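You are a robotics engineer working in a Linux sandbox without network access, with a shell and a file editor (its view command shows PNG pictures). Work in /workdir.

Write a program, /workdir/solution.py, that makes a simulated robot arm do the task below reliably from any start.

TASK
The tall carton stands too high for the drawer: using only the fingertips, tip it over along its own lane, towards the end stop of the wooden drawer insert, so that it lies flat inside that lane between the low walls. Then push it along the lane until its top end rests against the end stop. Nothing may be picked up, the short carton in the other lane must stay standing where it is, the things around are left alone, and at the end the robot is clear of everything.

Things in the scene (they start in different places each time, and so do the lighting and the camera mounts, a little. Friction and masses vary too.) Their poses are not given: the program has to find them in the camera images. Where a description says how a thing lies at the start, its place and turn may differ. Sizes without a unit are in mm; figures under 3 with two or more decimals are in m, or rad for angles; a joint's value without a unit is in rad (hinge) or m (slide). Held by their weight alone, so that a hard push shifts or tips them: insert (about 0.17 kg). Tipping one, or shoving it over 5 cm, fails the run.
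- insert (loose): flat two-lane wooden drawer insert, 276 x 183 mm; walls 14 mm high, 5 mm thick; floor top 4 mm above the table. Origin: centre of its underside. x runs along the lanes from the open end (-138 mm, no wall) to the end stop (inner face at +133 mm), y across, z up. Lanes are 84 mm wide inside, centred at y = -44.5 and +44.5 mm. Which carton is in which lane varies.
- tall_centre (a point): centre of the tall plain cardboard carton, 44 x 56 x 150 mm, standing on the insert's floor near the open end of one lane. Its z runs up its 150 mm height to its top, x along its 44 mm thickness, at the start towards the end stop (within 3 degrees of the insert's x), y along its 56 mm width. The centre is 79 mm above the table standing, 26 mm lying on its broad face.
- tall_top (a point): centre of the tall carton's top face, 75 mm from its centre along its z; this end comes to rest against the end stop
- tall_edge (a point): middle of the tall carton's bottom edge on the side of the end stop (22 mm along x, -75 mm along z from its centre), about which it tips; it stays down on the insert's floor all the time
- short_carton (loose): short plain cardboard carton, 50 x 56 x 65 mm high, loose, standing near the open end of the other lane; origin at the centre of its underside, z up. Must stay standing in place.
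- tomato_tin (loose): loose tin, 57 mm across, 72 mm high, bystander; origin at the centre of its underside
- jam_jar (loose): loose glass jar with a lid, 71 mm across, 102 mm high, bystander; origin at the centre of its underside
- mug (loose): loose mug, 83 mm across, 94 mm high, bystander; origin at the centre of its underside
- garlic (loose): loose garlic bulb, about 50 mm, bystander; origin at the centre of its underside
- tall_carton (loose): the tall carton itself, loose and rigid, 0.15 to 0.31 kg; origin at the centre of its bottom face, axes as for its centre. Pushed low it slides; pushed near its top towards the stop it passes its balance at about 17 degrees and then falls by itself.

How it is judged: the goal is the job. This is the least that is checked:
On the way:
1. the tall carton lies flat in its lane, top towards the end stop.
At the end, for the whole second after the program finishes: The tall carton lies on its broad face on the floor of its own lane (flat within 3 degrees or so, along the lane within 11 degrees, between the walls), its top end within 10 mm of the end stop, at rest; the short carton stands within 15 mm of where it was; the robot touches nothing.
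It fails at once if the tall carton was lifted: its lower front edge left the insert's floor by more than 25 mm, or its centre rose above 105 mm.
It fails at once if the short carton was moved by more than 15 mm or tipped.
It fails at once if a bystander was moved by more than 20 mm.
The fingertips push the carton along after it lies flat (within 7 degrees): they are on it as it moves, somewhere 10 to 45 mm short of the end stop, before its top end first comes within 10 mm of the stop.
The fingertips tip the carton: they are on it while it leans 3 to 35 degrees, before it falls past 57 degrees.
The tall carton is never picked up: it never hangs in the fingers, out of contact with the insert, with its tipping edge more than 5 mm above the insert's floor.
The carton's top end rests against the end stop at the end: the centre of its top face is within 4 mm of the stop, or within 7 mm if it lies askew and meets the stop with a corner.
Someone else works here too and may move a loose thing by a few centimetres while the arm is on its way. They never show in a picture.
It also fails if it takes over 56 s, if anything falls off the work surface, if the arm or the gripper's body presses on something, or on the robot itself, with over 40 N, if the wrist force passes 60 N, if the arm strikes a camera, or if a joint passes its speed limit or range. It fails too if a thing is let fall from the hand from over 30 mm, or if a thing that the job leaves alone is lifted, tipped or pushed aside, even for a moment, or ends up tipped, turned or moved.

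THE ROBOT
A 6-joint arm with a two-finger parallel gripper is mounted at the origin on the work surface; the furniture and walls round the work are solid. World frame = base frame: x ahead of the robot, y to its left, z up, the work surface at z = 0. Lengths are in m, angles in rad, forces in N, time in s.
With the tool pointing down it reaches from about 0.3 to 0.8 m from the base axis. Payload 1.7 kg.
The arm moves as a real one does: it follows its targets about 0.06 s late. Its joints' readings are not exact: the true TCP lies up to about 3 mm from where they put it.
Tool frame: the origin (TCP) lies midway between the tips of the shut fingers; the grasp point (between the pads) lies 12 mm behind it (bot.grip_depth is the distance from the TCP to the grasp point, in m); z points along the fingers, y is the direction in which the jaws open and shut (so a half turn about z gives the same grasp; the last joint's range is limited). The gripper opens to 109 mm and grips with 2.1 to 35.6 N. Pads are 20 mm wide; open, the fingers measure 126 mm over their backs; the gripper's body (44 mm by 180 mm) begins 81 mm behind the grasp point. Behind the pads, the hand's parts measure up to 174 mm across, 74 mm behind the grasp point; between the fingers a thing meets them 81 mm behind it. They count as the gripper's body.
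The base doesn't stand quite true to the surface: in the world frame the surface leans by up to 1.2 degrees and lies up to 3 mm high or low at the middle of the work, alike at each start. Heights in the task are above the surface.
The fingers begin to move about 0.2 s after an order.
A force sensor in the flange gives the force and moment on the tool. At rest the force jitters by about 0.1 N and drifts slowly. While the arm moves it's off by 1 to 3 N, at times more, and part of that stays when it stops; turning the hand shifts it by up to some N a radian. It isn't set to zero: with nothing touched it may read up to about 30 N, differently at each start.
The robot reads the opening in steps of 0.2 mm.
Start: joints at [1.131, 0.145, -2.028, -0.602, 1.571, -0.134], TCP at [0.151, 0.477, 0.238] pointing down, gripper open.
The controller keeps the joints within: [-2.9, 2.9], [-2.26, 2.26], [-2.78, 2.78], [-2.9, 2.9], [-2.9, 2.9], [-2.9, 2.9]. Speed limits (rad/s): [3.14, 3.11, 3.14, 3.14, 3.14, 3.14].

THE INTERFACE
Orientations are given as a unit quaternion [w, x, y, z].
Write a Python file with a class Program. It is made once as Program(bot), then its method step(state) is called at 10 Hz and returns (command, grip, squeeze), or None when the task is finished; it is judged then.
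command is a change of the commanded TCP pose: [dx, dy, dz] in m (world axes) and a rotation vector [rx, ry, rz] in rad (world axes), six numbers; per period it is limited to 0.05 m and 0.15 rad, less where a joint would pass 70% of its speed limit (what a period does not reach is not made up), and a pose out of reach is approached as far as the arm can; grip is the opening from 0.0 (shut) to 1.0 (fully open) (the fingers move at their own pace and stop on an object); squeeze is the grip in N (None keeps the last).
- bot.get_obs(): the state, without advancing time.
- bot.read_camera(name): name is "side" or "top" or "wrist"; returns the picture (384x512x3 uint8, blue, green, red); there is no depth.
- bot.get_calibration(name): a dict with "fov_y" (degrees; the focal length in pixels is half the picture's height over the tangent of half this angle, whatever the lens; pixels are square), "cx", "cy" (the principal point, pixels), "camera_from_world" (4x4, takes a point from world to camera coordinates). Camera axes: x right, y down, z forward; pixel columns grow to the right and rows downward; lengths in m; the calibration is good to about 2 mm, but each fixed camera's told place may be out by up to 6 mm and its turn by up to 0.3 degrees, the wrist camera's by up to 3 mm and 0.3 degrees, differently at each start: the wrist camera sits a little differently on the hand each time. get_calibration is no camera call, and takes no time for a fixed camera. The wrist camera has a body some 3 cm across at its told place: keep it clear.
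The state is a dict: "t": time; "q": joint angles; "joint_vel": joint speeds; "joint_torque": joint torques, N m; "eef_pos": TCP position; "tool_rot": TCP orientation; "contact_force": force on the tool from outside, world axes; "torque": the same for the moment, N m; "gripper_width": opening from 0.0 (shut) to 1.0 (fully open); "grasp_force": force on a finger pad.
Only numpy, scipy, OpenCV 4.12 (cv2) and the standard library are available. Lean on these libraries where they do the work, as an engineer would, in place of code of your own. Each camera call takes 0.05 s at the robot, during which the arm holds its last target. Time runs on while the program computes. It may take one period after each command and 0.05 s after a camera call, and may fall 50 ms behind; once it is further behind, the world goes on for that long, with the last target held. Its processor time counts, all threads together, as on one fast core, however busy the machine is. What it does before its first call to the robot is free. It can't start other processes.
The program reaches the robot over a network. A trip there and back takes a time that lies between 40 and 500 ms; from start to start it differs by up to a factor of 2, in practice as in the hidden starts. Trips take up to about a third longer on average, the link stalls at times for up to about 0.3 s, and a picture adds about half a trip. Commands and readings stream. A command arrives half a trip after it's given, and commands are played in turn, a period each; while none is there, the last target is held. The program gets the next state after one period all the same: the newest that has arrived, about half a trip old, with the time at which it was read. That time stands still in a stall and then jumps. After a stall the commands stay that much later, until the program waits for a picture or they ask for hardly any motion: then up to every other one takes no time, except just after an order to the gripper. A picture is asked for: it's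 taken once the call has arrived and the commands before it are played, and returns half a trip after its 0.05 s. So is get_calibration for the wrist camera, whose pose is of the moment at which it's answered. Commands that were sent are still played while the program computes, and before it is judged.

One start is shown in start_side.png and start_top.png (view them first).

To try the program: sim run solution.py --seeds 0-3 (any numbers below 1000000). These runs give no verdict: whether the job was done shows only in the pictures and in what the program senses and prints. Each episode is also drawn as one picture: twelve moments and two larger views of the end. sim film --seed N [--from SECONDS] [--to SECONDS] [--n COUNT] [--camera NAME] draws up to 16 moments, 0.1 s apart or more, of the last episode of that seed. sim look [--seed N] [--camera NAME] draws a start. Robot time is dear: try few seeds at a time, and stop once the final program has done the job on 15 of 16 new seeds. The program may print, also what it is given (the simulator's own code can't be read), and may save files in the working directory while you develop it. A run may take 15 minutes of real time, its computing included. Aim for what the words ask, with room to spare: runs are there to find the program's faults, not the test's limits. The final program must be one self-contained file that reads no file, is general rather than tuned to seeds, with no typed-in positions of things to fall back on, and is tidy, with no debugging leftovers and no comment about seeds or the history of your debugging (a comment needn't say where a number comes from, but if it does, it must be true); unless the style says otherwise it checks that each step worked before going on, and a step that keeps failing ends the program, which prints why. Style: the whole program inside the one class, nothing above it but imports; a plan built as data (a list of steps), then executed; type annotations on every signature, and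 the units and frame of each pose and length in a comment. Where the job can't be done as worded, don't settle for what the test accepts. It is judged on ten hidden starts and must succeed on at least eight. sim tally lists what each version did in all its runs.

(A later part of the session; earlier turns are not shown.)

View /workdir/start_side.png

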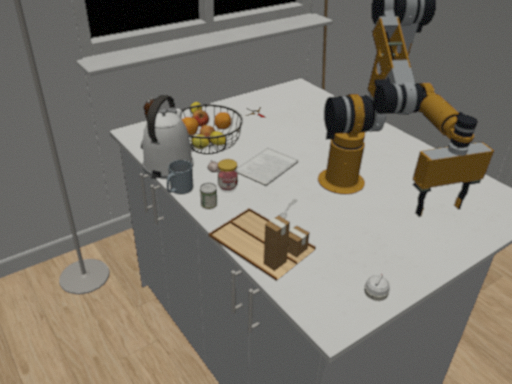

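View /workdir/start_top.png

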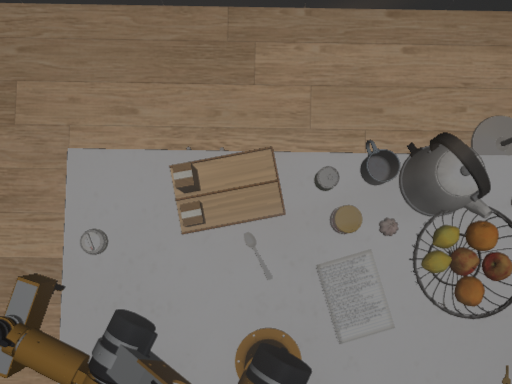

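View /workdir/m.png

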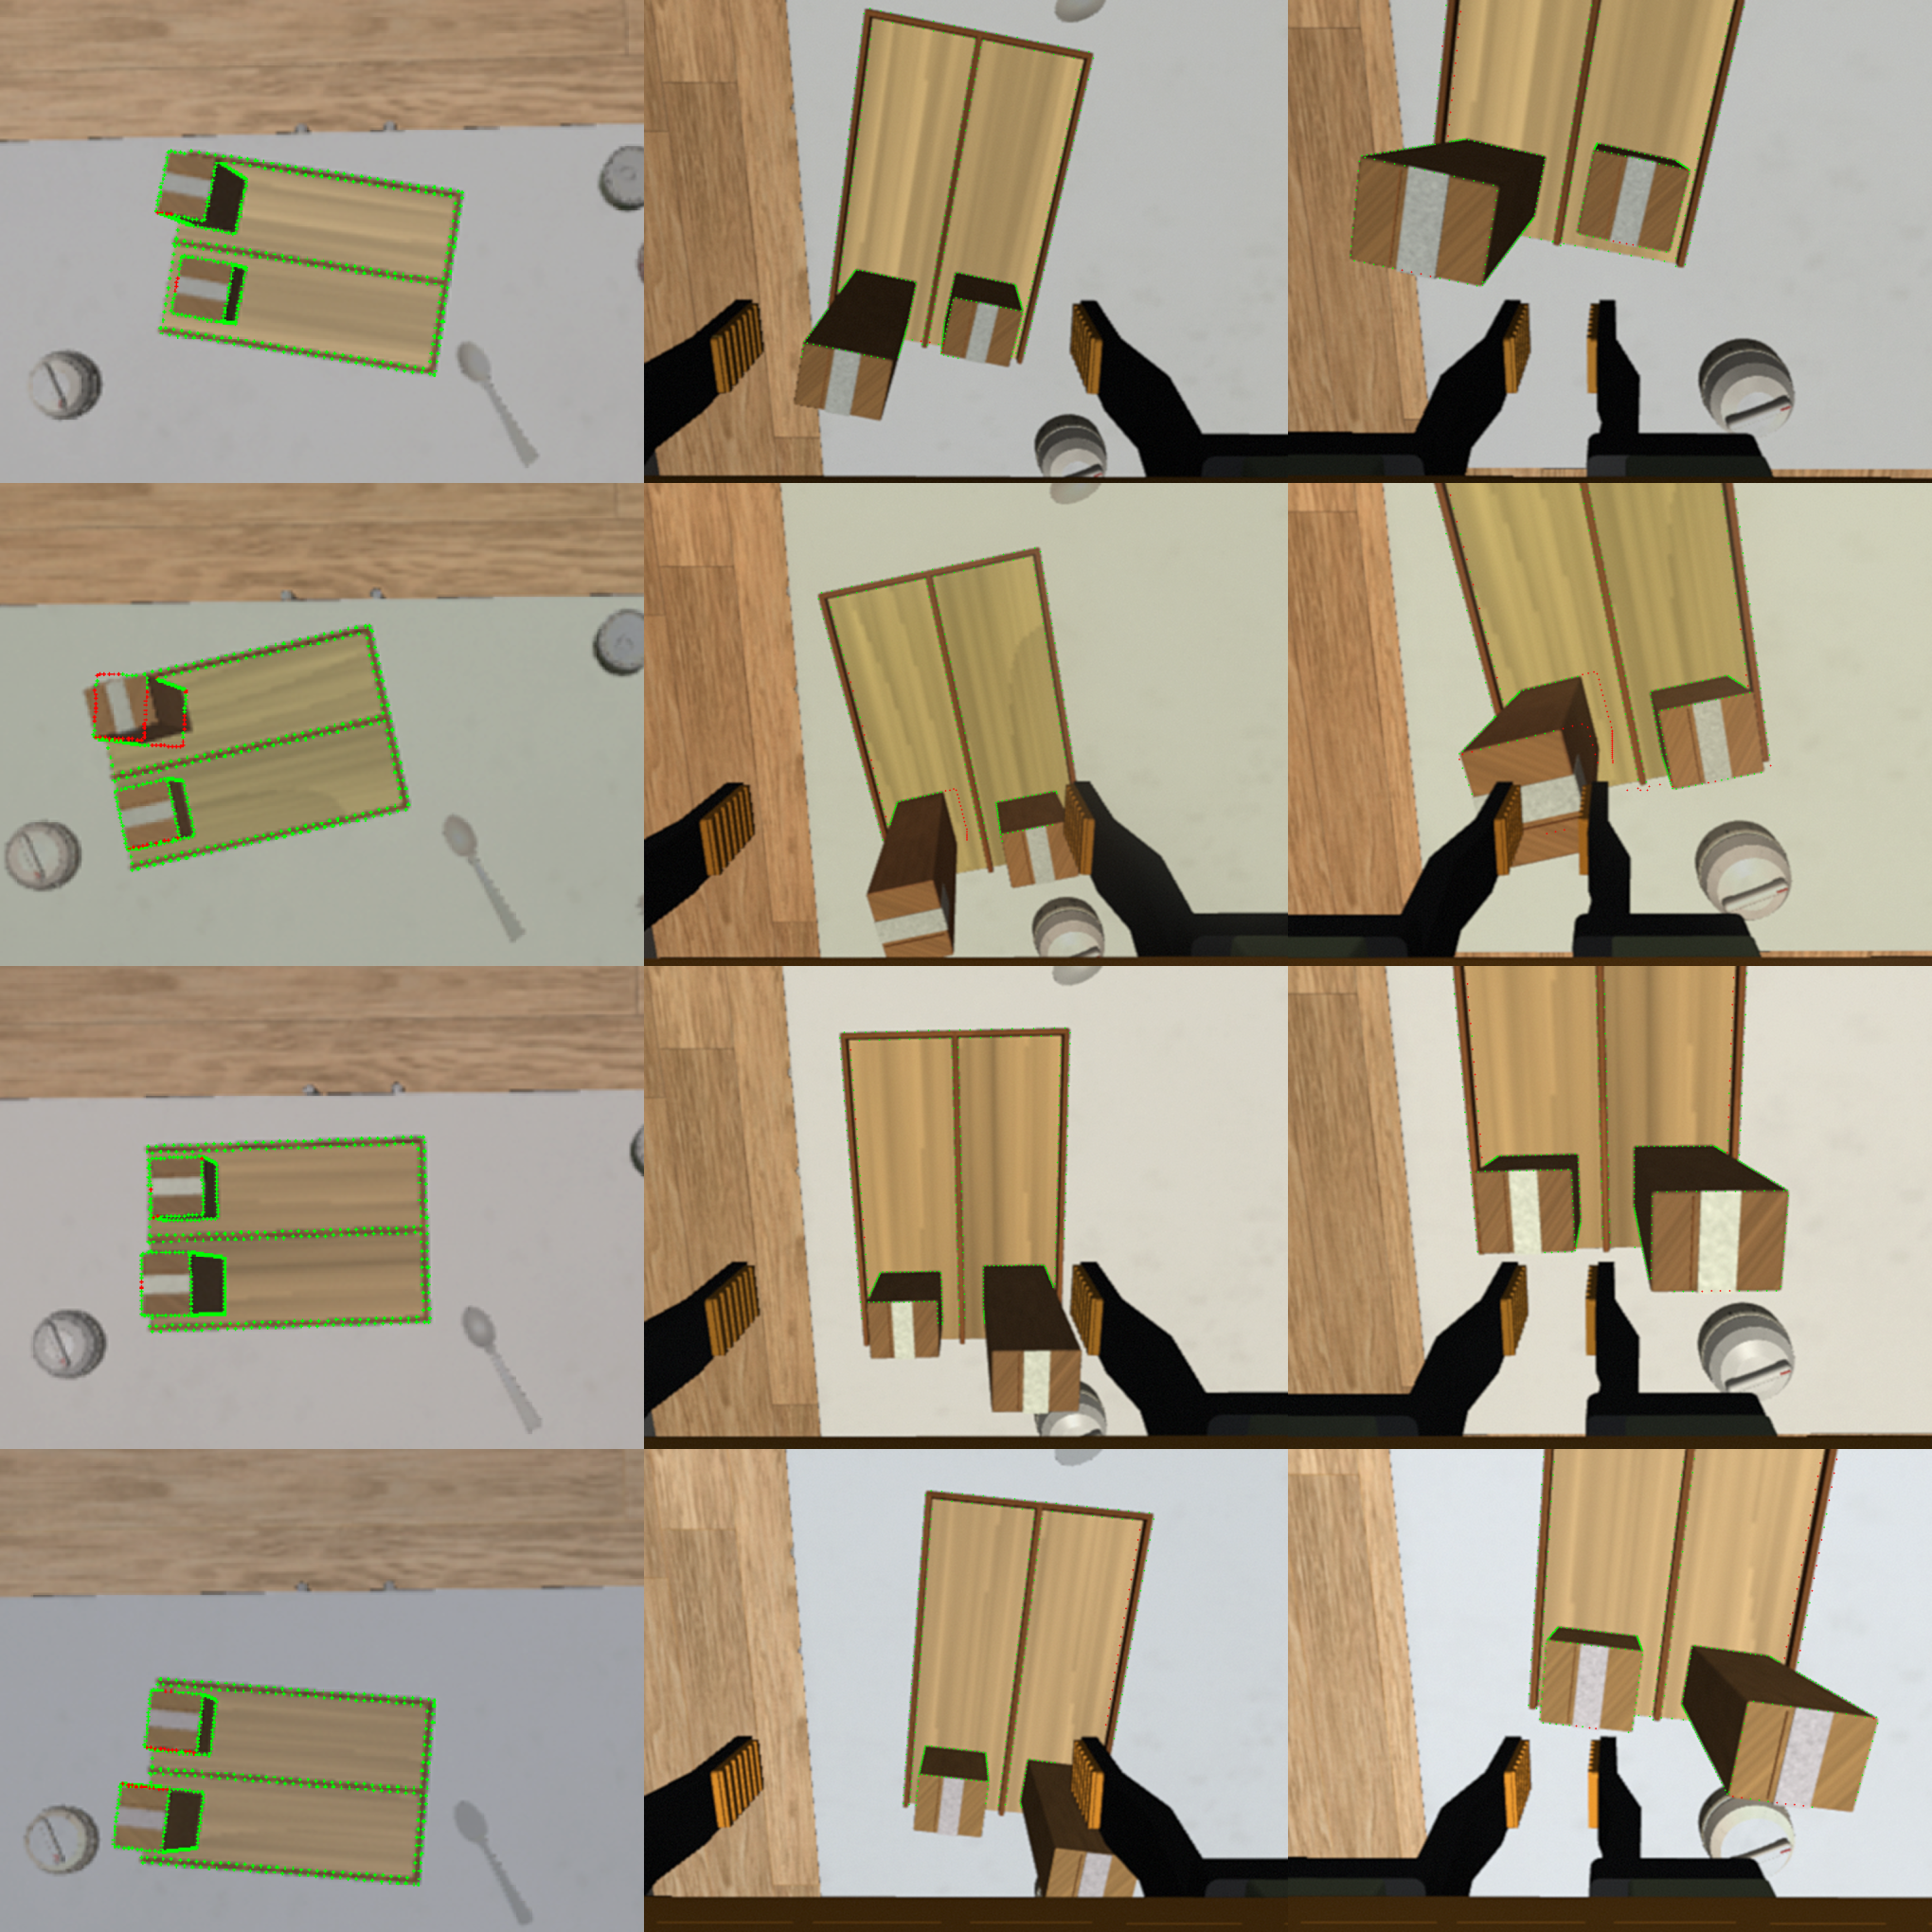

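```bash
cd /workdir; mkdir -p looks; for s in $(seq 0 47); do p=$(sim look --seed $s --camera top | sed 's/picture: //'); cp $p looks/top_$s.png; done; python3 -c "
import cv2,numpy as np
T=[]
for s in range(48):
    a=cv2.imread(f'looks/top_{s}.png')[125:265,70:280];a=cv2.resize(cv2.convertScaleAbs(a,alpha=1.4),None,fx=2.3,fy=2.3,interpolation=cv2.INTER_CUBIC);cv2.putText(a,str(s),(5,25),0,0.9,(0,0,255),2);T.append(a)
for k in range(2):cv2.imwrite(f'm{k+1}.png',np.vstack([np.hstack(T[24*k+4*i:24*k+4*i+4]) for i in range(6)]))
"
```

View /workdir/m1.png

View /workdir/m2.png

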